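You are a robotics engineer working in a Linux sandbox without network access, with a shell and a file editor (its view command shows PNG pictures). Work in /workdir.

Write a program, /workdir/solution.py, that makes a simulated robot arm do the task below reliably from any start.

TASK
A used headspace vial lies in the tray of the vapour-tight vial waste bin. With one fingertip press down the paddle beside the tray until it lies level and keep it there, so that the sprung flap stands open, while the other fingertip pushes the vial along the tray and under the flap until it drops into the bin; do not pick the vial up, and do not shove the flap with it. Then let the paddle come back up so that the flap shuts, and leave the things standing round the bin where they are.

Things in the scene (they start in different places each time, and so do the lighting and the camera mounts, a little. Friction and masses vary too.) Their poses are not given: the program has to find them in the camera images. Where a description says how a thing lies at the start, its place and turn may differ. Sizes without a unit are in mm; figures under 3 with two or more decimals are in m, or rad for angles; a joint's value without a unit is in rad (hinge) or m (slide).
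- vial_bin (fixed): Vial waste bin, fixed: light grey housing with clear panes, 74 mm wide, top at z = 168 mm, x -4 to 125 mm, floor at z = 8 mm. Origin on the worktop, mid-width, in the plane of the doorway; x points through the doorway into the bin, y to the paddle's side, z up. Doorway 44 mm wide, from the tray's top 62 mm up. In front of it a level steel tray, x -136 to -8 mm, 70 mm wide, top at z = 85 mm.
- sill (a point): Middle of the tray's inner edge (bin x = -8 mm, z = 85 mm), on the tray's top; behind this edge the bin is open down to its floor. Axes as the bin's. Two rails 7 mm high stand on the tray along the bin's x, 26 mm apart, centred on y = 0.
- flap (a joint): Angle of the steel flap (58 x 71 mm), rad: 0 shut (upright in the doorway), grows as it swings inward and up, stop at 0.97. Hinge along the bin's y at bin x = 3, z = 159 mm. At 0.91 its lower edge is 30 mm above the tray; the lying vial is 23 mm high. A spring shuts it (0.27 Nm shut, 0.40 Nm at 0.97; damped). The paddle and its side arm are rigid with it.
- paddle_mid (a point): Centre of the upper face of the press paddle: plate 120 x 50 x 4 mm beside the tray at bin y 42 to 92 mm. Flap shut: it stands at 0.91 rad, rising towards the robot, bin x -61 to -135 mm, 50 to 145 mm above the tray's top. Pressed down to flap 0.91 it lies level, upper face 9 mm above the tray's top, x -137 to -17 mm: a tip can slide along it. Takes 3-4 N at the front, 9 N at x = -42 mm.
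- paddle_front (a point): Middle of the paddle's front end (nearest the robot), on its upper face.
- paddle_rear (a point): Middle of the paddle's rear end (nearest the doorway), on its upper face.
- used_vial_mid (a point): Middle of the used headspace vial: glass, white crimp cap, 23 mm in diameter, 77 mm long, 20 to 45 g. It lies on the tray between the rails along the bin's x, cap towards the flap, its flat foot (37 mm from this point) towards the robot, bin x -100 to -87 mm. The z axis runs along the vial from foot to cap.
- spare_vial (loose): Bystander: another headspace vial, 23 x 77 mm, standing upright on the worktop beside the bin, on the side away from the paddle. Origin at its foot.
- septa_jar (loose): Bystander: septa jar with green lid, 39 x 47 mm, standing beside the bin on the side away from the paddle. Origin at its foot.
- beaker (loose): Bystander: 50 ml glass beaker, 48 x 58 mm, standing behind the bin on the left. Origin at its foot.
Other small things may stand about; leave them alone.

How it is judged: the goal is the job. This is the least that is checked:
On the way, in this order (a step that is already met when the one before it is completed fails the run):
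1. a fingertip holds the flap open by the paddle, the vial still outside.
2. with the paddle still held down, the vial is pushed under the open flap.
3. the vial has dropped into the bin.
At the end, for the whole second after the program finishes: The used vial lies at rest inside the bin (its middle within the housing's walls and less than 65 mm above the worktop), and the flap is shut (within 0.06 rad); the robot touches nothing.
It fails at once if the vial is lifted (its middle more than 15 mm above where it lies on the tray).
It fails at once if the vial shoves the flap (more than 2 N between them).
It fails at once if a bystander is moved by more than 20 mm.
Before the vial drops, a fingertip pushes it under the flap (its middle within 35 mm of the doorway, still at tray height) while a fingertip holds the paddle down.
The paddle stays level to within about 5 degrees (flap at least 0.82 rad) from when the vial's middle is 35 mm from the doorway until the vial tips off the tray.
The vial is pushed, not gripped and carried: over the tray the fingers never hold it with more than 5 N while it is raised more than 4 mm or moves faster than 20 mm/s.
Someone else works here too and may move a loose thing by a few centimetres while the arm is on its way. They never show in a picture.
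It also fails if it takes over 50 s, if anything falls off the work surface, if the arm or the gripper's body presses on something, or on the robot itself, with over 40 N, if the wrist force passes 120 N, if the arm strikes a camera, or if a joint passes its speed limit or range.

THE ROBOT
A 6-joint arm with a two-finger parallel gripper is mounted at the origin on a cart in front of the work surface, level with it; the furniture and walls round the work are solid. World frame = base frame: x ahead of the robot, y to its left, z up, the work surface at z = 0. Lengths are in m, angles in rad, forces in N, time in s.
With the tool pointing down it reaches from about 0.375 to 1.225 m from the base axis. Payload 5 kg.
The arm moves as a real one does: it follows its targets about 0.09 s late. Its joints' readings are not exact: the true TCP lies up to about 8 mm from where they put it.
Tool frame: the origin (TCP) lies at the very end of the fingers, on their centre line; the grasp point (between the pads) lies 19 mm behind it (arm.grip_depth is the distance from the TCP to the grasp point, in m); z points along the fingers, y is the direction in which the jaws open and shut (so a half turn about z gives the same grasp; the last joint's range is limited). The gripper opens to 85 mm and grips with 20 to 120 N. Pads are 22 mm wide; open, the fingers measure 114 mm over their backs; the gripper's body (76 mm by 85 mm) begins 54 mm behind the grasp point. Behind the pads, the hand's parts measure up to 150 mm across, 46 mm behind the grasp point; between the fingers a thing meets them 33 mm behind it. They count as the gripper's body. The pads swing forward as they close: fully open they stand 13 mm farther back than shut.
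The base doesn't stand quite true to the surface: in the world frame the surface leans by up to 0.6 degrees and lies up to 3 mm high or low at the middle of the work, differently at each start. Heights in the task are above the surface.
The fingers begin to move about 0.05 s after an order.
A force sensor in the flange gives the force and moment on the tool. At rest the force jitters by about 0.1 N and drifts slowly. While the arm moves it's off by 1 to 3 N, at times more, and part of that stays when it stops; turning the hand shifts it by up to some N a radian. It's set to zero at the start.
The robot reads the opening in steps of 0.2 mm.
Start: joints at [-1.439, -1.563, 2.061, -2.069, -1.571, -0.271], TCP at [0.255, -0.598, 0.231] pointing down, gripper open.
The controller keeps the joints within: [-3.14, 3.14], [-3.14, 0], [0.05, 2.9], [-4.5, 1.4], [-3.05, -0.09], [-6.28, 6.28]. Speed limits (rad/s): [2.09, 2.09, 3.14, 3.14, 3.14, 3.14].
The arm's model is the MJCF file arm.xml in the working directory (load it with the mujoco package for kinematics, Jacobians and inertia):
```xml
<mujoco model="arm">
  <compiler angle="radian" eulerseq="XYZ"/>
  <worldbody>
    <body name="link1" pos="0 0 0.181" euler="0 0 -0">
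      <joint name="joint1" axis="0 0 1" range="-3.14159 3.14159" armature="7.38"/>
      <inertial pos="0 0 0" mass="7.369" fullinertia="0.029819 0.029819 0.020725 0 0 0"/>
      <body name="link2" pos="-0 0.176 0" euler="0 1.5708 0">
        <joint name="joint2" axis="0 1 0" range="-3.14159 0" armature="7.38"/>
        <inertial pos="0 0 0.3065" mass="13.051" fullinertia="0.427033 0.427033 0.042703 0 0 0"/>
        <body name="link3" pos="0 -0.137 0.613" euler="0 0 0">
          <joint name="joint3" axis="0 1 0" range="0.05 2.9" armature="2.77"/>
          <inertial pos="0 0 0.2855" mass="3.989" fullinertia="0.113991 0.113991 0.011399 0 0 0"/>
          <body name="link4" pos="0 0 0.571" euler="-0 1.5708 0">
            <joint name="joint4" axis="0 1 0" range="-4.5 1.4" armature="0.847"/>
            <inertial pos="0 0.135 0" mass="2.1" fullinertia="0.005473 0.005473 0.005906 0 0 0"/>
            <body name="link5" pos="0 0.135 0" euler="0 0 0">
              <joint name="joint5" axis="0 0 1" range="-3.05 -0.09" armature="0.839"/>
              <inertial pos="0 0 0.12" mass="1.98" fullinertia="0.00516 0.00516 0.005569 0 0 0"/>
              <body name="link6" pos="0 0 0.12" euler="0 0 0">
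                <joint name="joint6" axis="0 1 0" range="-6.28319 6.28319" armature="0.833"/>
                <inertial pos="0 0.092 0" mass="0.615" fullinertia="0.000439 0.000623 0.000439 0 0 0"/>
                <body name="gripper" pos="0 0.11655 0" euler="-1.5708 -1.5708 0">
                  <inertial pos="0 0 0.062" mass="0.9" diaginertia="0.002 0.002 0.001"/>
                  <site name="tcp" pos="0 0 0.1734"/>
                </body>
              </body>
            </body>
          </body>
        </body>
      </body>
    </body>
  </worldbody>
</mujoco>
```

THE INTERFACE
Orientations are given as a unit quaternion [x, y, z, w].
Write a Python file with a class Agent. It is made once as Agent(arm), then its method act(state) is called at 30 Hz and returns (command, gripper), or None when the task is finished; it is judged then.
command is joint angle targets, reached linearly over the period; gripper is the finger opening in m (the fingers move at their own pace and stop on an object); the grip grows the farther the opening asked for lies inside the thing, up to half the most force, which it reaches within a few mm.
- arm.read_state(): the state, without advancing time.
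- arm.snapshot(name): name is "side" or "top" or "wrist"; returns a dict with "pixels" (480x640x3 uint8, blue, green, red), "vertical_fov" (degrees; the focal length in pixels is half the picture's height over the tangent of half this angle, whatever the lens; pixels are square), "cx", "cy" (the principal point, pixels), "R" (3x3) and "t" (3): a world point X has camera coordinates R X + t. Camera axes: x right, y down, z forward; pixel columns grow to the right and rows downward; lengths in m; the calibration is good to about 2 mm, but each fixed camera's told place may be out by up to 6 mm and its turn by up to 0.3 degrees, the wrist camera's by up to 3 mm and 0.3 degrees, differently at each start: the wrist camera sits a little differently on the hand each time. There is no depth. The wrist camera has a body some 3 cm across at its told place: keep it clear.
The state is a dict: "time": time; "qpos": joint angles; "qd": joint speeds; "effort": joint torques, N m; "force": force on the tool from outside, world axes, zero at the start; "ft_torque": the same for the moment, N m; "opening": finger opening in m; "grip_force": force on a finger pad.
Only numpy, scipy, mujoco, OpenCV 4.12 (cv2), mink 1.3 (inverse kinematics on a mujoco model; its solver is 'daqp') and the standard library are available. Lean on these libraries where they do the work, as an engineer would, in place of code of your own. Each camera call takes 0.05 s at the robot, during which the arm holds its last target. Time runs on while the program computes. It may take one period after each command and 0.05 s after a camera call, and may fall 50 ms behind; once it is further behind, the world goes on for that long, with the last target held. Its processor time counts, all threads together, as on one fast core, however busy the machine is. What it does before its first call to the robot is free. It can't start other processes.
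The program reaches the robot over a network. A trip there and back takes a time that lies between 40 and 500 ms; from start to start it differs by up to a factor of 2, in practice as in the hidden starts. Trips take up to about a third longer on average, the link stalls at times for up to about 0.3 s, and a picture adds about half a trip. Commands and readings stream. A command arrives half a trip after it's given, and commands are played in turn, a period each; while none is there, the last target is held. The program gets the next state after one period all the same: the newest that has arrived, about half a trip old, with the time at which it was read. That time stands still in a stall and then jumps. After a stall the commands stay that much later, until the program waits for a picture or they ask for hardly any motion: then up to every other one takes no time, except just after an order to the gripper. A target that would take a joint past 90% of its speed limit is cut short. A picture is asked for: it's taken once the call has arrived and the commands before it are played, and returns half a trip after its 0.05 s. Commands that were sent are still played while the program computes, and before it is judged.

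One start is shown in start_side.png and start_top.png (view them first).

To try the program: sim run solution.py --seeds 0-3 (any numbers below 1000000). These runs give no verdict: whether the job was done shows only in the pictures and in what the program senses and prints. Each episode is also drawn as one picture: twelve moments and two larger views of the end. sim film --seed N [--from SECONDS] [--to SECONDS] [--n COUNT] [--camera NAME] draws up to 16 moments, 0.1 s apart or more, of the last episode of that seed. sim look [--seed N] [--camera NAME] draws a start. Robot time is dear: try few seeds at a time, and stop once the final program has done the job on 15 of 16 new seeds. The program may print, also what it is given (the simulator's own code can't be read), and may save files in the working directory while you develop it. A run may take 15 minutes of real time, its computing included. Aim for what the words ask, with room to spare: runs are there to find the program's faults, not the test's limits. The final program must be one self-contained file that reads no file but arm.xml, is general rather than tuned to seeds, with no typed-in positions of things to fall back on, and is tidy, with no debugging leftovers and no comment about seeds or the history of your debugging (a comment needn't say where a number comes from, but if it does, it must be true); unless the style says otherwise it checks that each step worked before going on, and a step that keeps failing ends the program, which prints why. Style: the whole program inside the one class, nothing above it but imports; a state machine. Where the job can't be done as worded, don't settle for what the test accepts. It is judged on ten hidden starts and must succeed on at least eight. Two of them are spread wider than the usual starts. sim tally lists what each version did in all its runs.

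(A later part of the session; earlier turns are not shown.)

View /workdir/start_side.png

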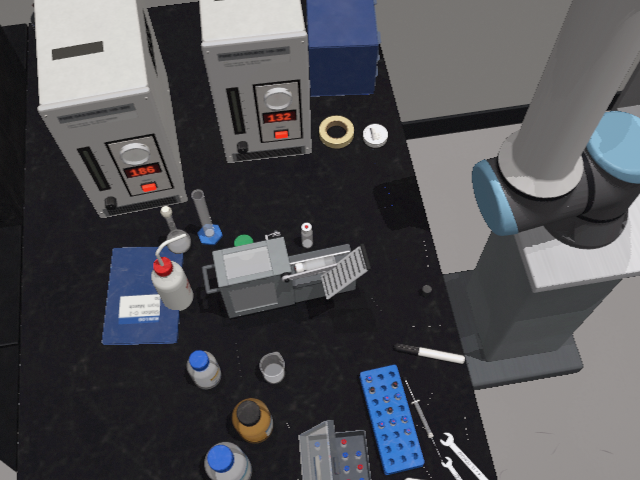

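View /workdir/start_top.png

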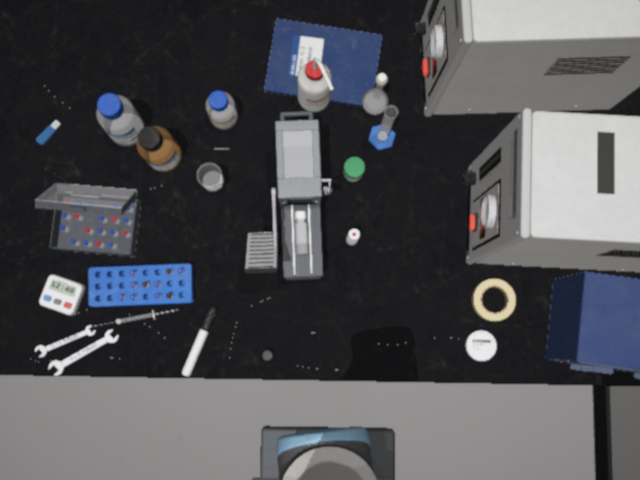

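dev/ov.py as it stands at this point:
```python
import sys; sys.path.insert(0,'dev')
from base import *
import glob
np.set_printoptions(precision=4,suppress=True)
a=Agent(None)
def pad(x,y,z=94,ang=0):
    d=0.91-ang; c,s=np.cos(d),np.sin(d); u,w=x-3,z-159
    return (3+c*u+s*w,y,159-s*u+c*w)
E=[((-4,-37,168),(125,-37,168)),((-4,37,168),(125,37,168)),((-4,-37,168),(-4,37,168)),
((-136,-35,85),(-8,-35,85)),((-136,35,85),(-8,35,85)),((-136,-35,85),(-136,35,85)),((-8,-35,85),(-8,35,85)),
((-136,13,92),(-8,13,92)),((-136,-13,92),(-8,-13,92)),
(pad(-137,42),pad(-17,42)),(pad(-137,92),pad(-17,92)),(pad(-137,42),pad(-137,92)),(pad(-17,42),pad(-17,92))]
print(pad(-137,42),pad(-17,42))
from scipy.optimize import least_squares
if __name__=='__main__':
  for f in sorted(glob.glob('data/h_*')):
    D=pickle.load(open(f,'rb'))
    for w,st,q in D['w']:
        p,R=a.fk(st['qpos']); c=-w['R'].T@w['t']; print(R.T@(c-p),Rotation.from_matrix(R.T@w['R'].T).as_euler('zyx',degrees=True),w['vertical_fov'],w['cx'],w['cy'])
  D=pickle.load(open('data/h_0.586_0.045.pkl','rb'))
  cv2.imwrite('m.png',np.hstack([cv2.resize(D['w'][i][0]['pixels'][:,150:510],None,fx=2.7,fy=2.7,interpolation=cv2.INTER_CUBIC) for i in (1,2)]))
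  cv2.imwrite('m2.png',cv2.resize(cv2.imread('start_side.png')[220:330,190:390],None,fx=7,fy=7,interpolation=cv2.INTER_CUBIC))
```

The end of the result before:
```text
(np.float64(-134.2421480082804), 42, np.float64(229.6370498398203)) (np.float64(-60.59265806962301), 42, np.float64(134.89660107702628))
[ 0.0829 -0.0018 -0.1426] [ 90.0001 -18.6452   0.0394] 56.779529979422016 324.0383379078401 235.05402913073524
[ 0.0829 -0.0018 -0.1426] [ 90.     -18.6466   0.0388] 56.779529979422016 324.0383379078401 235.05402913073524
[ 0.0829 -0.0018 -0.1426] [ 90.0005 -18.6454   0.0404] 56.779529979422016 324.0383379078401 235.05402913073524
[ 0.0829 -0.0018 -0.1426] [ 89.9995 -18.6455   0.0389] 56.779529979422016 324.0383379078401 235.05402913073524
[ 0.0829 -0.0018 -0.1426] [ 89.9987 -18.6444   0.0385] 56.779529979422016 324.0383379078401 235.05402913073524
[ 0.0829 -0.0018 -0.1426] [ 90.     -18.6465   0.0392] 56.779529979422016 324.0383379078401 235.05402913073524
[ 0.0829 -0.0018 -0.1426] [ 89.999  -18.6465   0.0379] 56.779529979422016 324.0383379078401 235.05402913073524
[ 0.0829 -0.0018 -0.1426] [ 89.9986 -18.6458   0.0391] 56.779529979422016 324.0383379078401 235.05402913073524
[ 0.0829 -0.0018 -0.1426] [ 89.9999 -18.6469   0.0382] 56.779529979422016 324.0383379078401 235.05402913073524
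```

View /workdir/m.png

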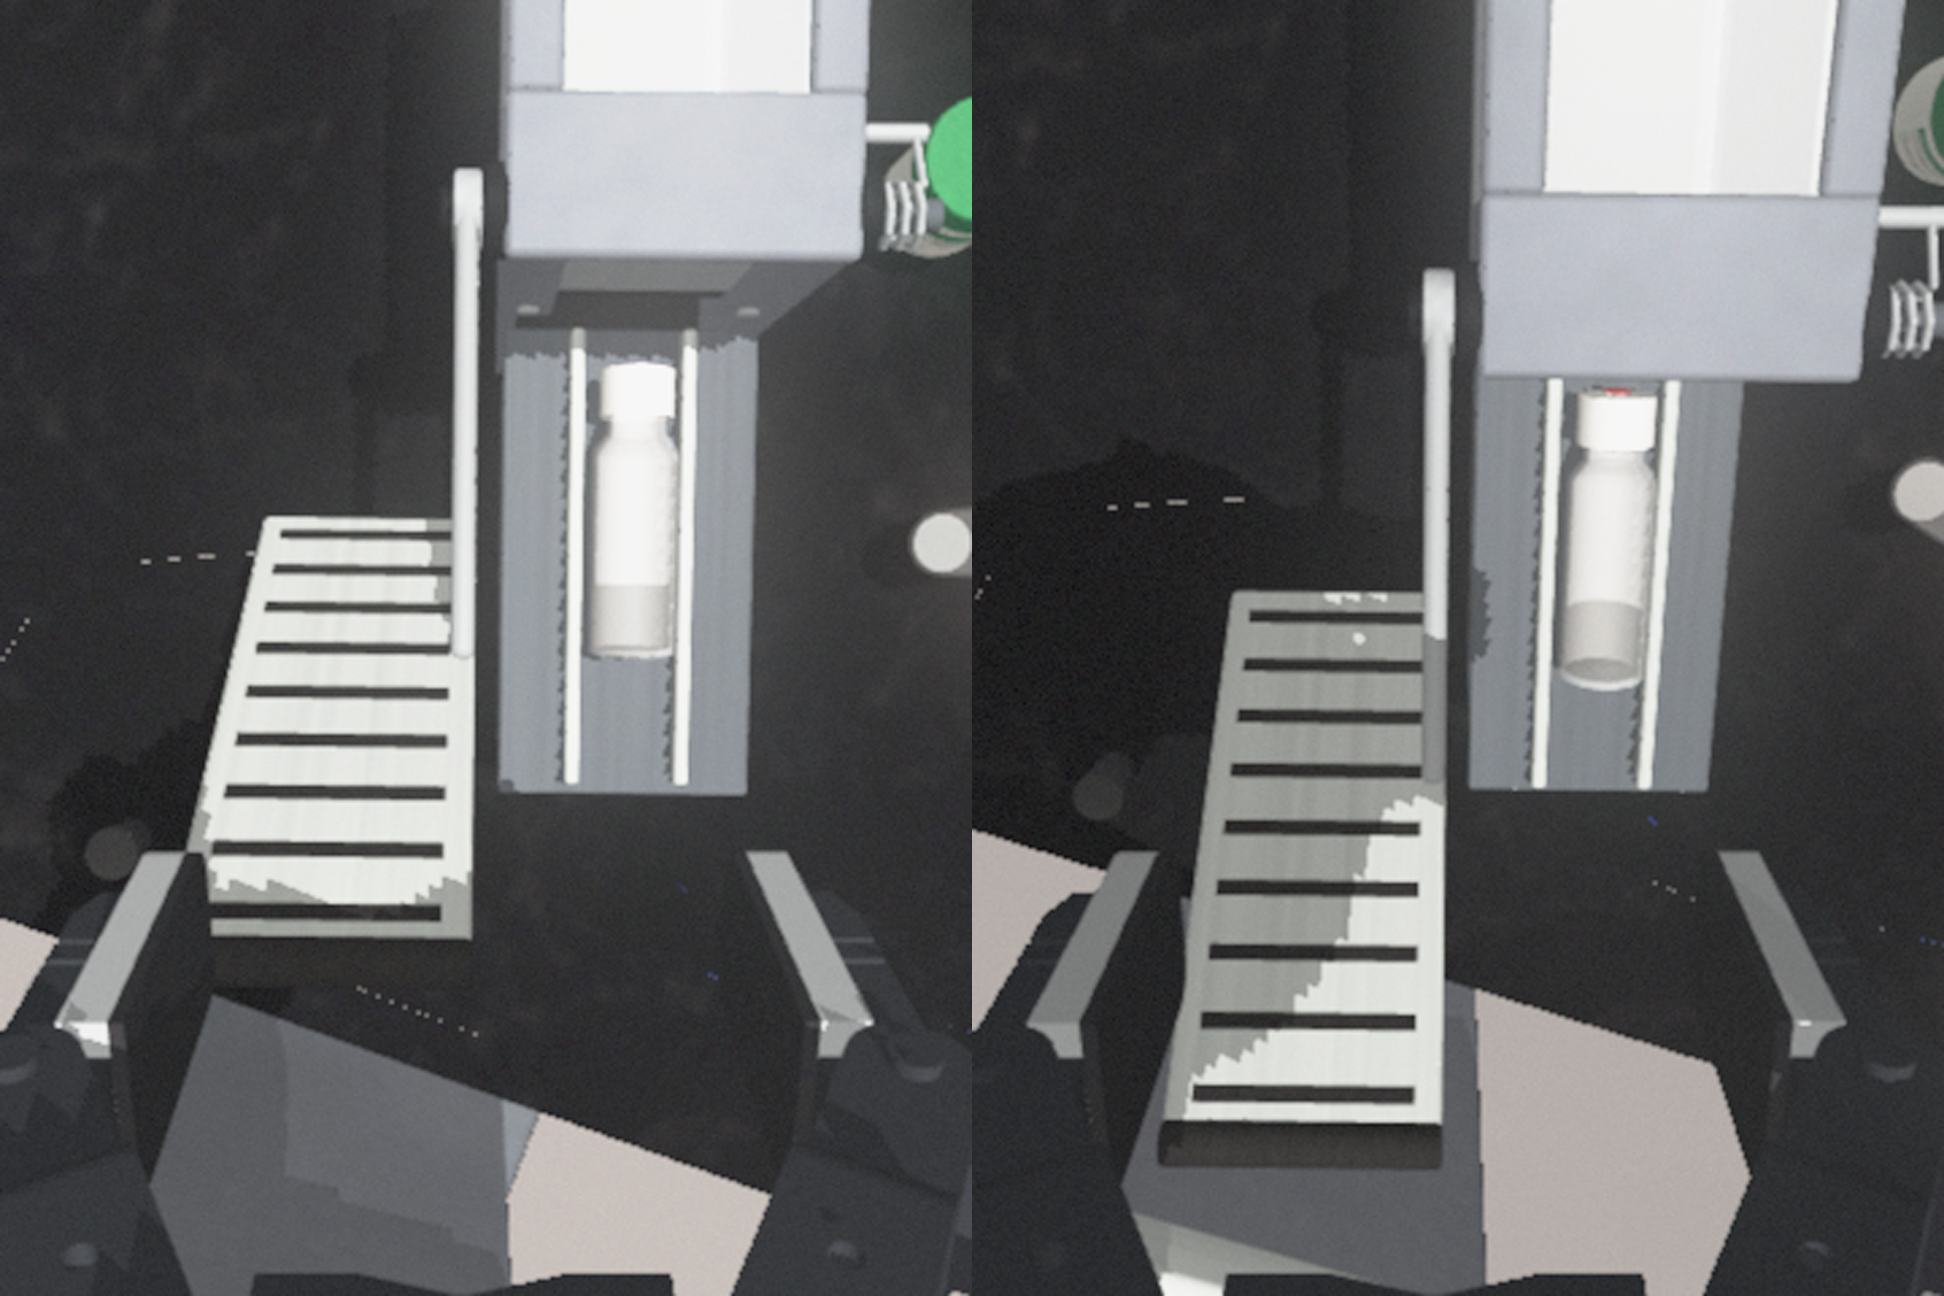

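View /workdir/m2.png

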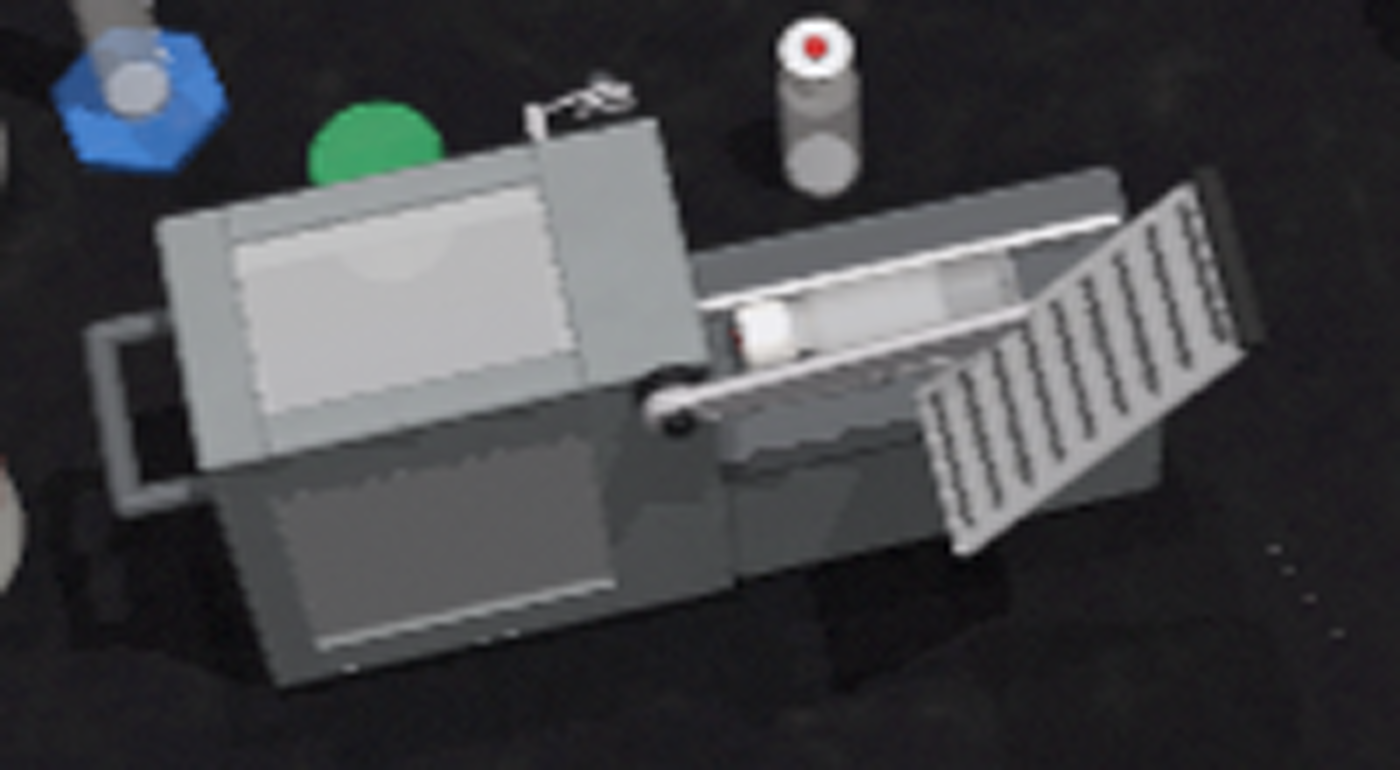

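```bash
cd /workdir; cat > dev/fit.py <<'E'
import sys; sys.path.insert(0,'dev')
from ov import *
from scipy.ndimage import map_coordinates, gaussian_filter
P=lambda x,y:np.array(pad(x,y))
n_=P(-17,42)-P(-137,42); n_/=np.linalg.norm(n_)
X_,Y_=np.array([1.,0,0]),np.array([0,1.,0])
EDG={'hl':((0,37,168),(70,37,168),-Y_),'hr':((35,-37,168),(70,-37,168),Y_),'hf':((-4,-32,168),(-4,32,168),X_),
'tl':((-132,35,85),(-25,35,85),-Y_),'tr':((-132,-35,85),(-25,-35,85),Y_),'tf':((-136,-32,85),(-136,32,85),X_),
'rl':((-130,17,91),(-25,17,91),-Y_),'rr':((-130,-17,91),(-25,-17,91),Y_),
'rli':((-130,13,91),(-105,13,91),Y_),'rri':((-130,-13,91),(-105,-13,91),-Y_),
'po':(P(-110,92),P(-20,92),-Y_),'pi':(P(-130,42),P(-85,42),Y_),'pr':(P(-17,52),P(-17,88),-n_),'pf':(P(-135,46),P(-135,76),n_)}
def samples(EDG,n=16):
    A=[];B=[];T=[];N=[]
    for k,(a_,b_,d) in EDG.items():
        a_,b_=np.array(a_,float),np.array(b_,float)
        A.append(np.linspace(a_,b_,n)); B.append(np.tile(d,(n,1))); T.append(np.tile((b_-a_)/np.linalg.norm(b_-a_),(n,1))); N+=[k]*n
    return np.vstack(A)/1000,np.vstack(B),np.vstack(T),np.array(N)
def W(p,X): return Rotation.from_euler('ZYX',p[3:6]).apply(X)+p[:3]
def meas(w,p,A,B,T,r):
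    g=np.log(gaussian_filter(w['pixels'].mean(2),0.7)+20); g=gaussian_filter(w['pixels'].mean(2),0.7)
    u=a.project(w,W(p,A)); t=a.project(w,W(p,A+T*1e-3))-u; n=np.c_[-t[:,1],t[:,0]]; n/=np.linalg.norm(n,axis=1)[:,None]
    n*=np.sign(((a.project(w,W(p,A+B*1e-3))-u)*n).sum(1))[:,None]
    s=np.arange(-r,r+.01,.25); q=u[:,None]+n[:,None]*s[None,:,None]
    pr=map_coordinates(g,[q[...,1],q[...,0]],order=3,mode='nearest'); d=np.gradient(pr,.25,axis=1)
    i=d.argmax(1); ok=(d.max(1)>4)&(i>0)&(i<len(s)-1)&(u[:,1]>3)
    return u+n*s[i][:,None],n,ok
def fit(w,p,A,B,T,free6=False):
    for r in (16,16,8,4,3):
        m,n,ok=meas(w,p,A,B,T,r)
        f=lambda p:np.r_[((m-a.project(w,W(p,A)))*n).sum(1)[ok],p[4:]*(1 if free6 and r<5 else 1e4)]
        p=least_squares(f,p,loss='cauchy',f_scale=r/6).x
    return p,((m-a.project(w,W(p,A)))*n).sum(1),ok
if __name__=='__main__':
  A,B,T,N=samples(EDG); ims=[]
  print(list(EDG))
  for f in sorted(glob.glob('data/h_*')):
    D=pickle.load(open(f,'rb')); x,y,yaw=D['coarse']
    for w,st,q in D['w']:
        p,res,ok=fit(w,np.array([x,y,0,yaw,0,0]),A,B,T)
        print(p[:3]*1000,np.degrees(p[3:]),np.round([np.median(res[ok&(N==k)]) if (ok&(N==k)).any() else np.nan for k in EDG],1))
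        im=cv2.resize(w['pixels'],None,fx=2,fy=2,interpolation=cv2.INTER_CUBIC)
        for u in a.project(w,W(p,A)): cv2.circle(im,tuple(np.round(u*2+.5).astype(int)),1,(0,0,255),-1)
        ims.append(im[:,350:1000])
  cv2.imwrite('m.png',np.vstack([np.hstack(ims[:3]),np.hstack(ims[3:6])]))
E
python dev/fit.py
```

View /workdir/m.png

```text
(np.float64(-134.2421480082804), 42, np.float64(229.6370498398203)) (np.float64(-60.59265806962301), 42, np.float64(134.89660107702628))
['hl', 'hr', 'hf', 'tl', 'tr', 'tf', 'rl', 'rr', 'rli', 'rri', 'po', 'pi', 'pr', 'pf']
[506.2341  33.913    5.6915] [-21.4616  -0.0003   0.0005] [-0.1 -0.6  nan -0.4  0.2  0.8 -0.4 -0.1 -0.1 -0.4  0.6 -2.4  0.  -0.2]
[506.0932  33.8591   5.6849] [-21.3151  -0.0003   0.0004] [ 0.3 -1.5  nan -0.4 -0.   1.  -0.3 -0.3 -0.1 -0.7  0.5 -2.7  0.  -0.2]
[504.8467  33.4127   5.1914] [-21.6449  -0.0001   0.0006] [ 0.1 -0.3  1.8 -1.7  0.4  2.1 -0.5 -0.  -0.   0.  -0.4 -1.2  0.1  0.1]
[572.6041  92.1706   2.046 ] [-18.1249  -0.0004   0.0006] [-0.2 -1.4  nan -0.5  0.2  1.  -0.1 -0.1  0.1 -0.2  0.3 -1.1 -0.  -0.2]
[572.6018  92.4258   2.0295] [-17.9596  -0.0005   0.0006] [ 0.  -2.5  nan -0.7  0.1  0.8  0.  -0.3  0.3  0.   0.3 -1.6  0.  -0.2]
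[571.0501  92.0103   1.4863] [-18.3489  -0.0002   0.0004] [-0.1 -0.9  nan -0.4  0.2  2.  -0.  -0.2  0.  -0.  -0.5 -0.6  0.4  0. ]
[592.203   37.7567   4.6065] [19.4712  0.0003 -0.0007] [ 0.3  0.4  nan  0.2  0.   0.1  0.2 -0.2  0.   0.2 -0.3  0.8  0.3  1.7]
[592.1144  37.7191   5.1433] [19.4801  0.0002 -0.0008] [-2.2  0.8  nan  0.2  0.3  0.1  0.2 -0.2 -0.1  0.2 -0.2  1.   0.4  2.7]
[591.7641  37.3543   2.6621] [19.349   0.0001 -0.0005] [ 0.7  0.2  nan -0.4 -0.2  0.1  0.1 -0.4  0.1  0.5 -1.8  1.2  0.6  0.1]
```

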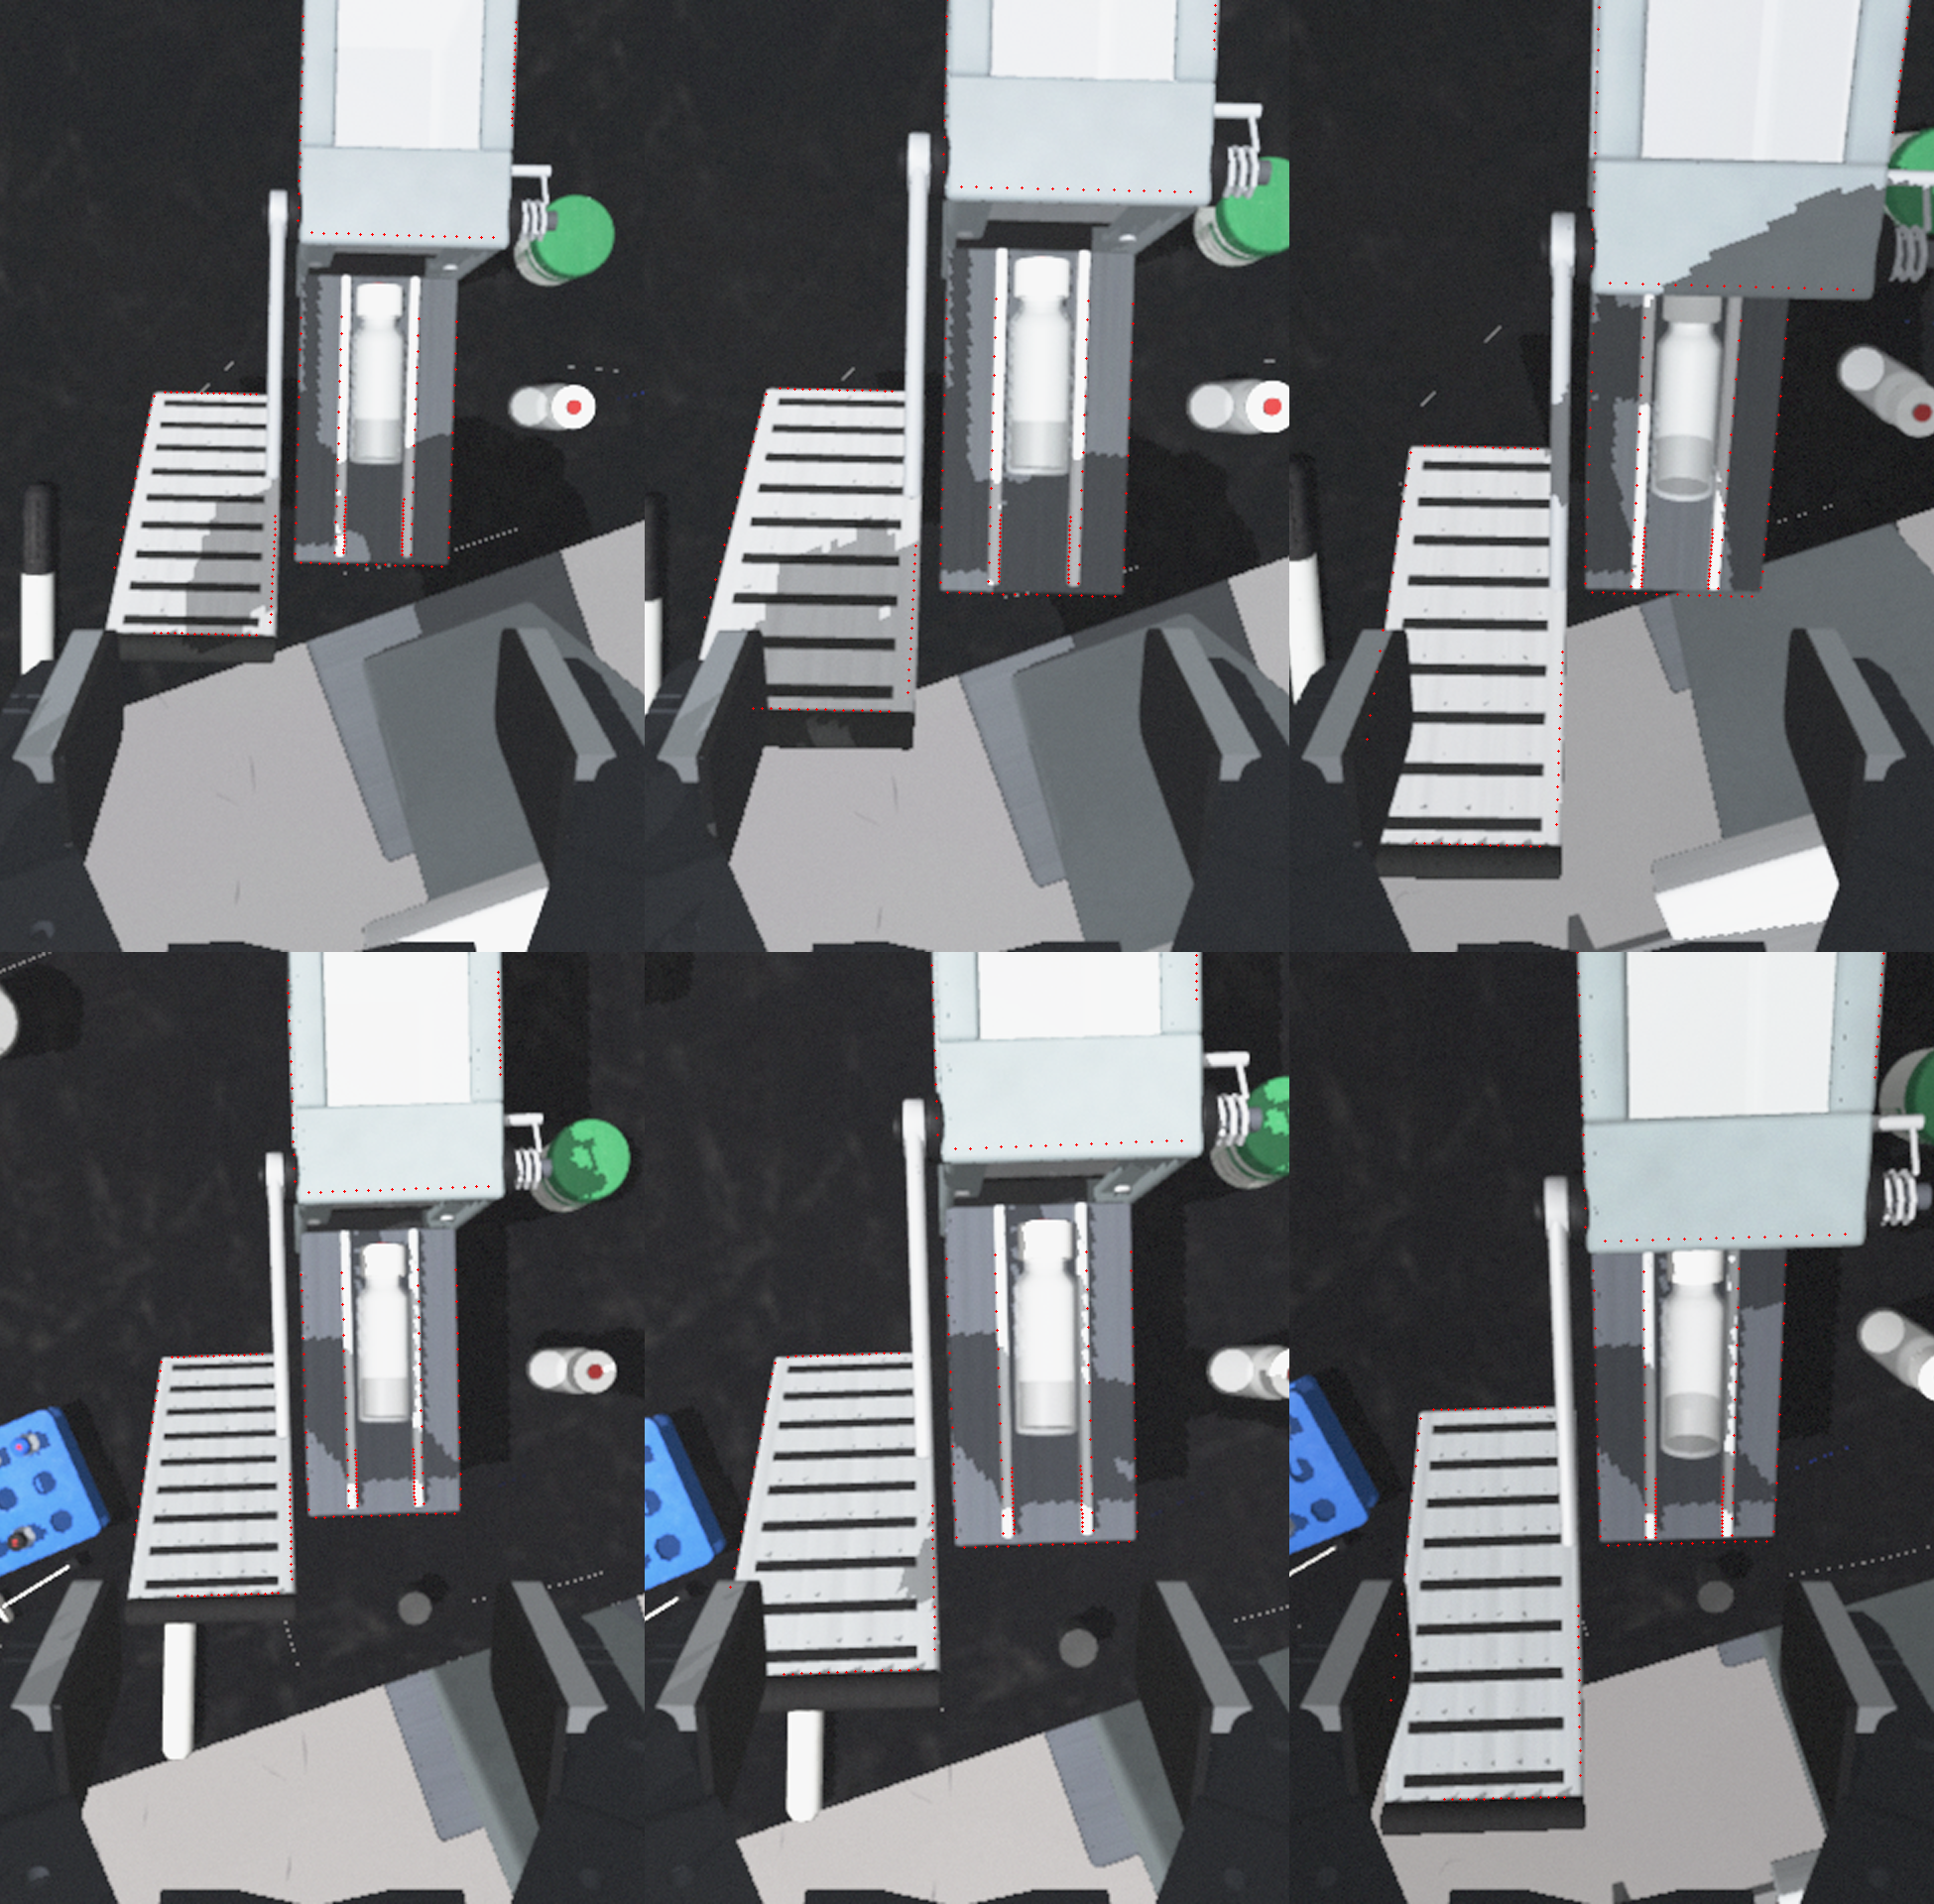

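```bash
cd /workdir; cat > dev/fit2.py <<'E'
import sys; sys.path.insert(0,'dev')
from fit import *
EDG['hf']=((-7,-32,168),(-7,32,168),X_)
EDG['po']=(P(-90,92),P(-20,92),-Y_)
A,B,T,N=samples(EDG); V=[]
for f in sorted(glob.glob('data/h_*')):
    D=pickle.load(open(f,'rb')); x,y,yaw=D['coarse']
    for w,st,q in D['w']:
        p,res,ok=fit(w,np.array([x,y,0,yaw,0,0]),A,B,T,True)
        print(p[:3]*1000,np.degrees(p[3:]),np.round([np.median(res[ok&(N==k)]) if (ok&(N==k)).any() else np.nan for k in EDG],1))
        xs=np.arange(-140,-12,.1); u=a.project(w,W(p,np.array([P(x_,62) for x_ in xs])/1000))
        pr=map_coordinates(gaussian_filter(w['pixels'].mean(2),.7),[u[:,1],u[:,0]],order=3); d=np.gradient(pr)
        from scipy.signal import find_peaks
        print('   up',xs[find_peaks(d,height=.3*d.max(),distance=50)[0]].round(1),'dn',xs[find_peaks(-d,height=.3*d.max(),distance=50)[0]].round(1))
        V.append((w,p))
ims=[cv2.resize(np.hstack([w['pixels'][305:415,165:245],w['pixels'][305:415,410:490]]),None,fx=4,fy=4,interpolation=cv2.INTER_CUBIC) for w,p in V]
cv2.imwrite('m.png',np.vstack([np.hstack(ims[i:i+3]) for i in (0,3,6)]))
w=V[0][0]; p,R=a.fk(pickle.load(open(sorted(glob.glob('data/h_*'))[0],'rb'))['w'][0][1]['qpos'])
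for X in [(11,33,-7),(11,40,-7),(11,-33,-7),(11,-40,-7),(11,33,-44.5),(11,40,-44.5),(-11,33,-7)]: print(X,a.project(w,p+R@np.array(X)/1000))
E
python dev/fit2.py
```

View /workdir/m.png

```text
(np.float64(-134.2421480082804), 42, np.float64(229.6370498398203)) (np.float64(-60.59265806962301), 42, np.float64(134.89660107702628))
[507.425   35.0947   5.5745] [-21.255   -0.1444   0.7001] [-0.6 -0.3 -1.2 -0.1 -0.3  0.3 -0.3 -0.4 -0.2 -0.2 -0.4 -0.3  0.1  0.2]
   up [-134.9 -128.3 -115.  -101.9  -88.9  -75.6  -62.4  -49.2  -36.2  -23. ] dn [-131.5 -118.4 -105.2  -92.   -78.9  -65.6  -52.5  -39.2  -25.8  -17.1]
[507.1809  34.4864   4.7354] [-21.3793  -0.3254   0.712 ] [-1.8 -0.1 -0.2 -0.4 -0.5  0.1 -0.3 -0.6 -0.2 -0.2 -1.4 -0.1  0.  -0. ]
   up [-134.9 -128.5 -115.2 -101.9  -88.6  -75.5  -62.1  -49.1  -35.5  -22.5] dn [-131.6 -118.4 -105.2  -92.   -78.6  -65.4  -52.1  -38.7  -25.7  -17.1]
[507.4342  33.4423   5.9396] [-21.3986  -0.6941   0.2958] [-2.1 -0.2 -0.  -1.4 -0.2  0.1 -0.4 -0.4 -0.   0.1 -0.5 -0.1  0.8  0.4]
   up [-134.9 -128.6 -115.5 -102.2  -89.   -75.8  -62.7  -49.6  -36.5  -23.1] dn [-131.5 -118.5 -105.3  -92.   -78.9  -65.7  -52.5  -39.4  -26.2  -17.6]
[573.369   91.9464   0.6902] [-18.3507  -0.4401   0.3177] [-1.8 -0.  -0.3 -0.7 -0.   0.2 -0.  -0.3  0.   0.3 -0.9 -0.2  0.1  0.2]
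   up [-134.7 -128.5 -115.3 -101.9  -88.6  -75.5  -62.3  -49.1  -35.5  -22.1] dn [-131.6 -118.2 -105.2  -91.9  -78.6  -65.5  -52.   -38.9  -25.7  -17. ]
[573.3448  91.9185   0.9802] [-18.3754  -0.5387   0.3726] [-2.7 -0.1 -0.1 -1.1 -0.2  0.2 -0.1 -0.2  0.   0.5 -1.4 -0.1  0.   0.1]
   up [-134.8 -128.5 -115.2 -102.   -88.7  -75.5  -62.1  -48.8  -35.5  -22.4] dn [-131.7 -118.5 -105.2  -91.8  -78.7  -65.5  -52.1  -38.7  -25.6  -16.9]
[573.5149  91.4842   2.4955] [-18.2859  -0.8026   0.0892] [ 0.  -0.1  0.1 -0.3  0.   0.1 -0.  -0.2  0.   0.2 -0.5 -0.1  1.   0.3]
   up [-134.9 -128.8 -115.6 -102.4  -89.2  -76.1  -62.8  -49.7  -36.7  -23.5] dn [-131.7 -118.4 -105.3  -92.2  -78.9  -65.8  -52.7  -39.6  -26.3  -17.8]
[591.6609  36.1724   2.0076] [19.2456  0.2912 -0.3964] [-0.  -0.  -0.3 -0.3  0.   0.3 -0.  -0.2  0.1  0.2 -0.5 -0.1 -0.   0.2]
   up [-134.8 -128.6 -115.1 -102.   -88.8  -75.3  -62.3  -48.8  -35.6  -22.6] dn [-131.3 -118.5 -105.2  -92.   -78.8  -65.6  -52.3  -39.3  -25.8  -17.3]
[591.7247  36.1135   2.0569] [19.2857  0.2277 -0.4093] [-2.6 -0.4 -0.3 -0.3 -0.   0.2 -0.  -0.2  0.   0.4 -1.1 -0.1  0.3  0.1]
   up [-134.9 -128.4 -115.2 -101.8  -88.6  -75.6  -62.   -48.6  -35.7  -22.4] dn [-131.7 -118.3 -105.2  -91.9  -78.9  -65.4  -52.3  -39.1  -25.7  -17.4]
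[592.301  37.039   3.509] [19.325   0.0142 -0.3247] [ 0.7  0.  -0.1 -0.2  0.2  0.2  0.  -0.1  0.1  0.5 -0.7  0.   1.1  0.2]
   up [-135.  -128.7 -115.5 -102.4  -89.3  -76.   -62.9  -49.6  -36.6  -23.5] dn [-131.6 -118.5 -105.5  -92.3  -79.1  -66.1  -52.9  -39.8  -17.7]
(11, 33, -7) [426.3074 307.6539]
(11, 40, -7) [446.8363 307.6606]
(11, -33, -7) [232.8103 307.5912]
(11, -40, -7) [212.2943 307.5845]
(11, 33, -44.5) [457.5583 375.8385]
(11, 40, -44.5) [484.3816 375.8499]
(-11, 33, -7) [421.7687 362.8412]
```

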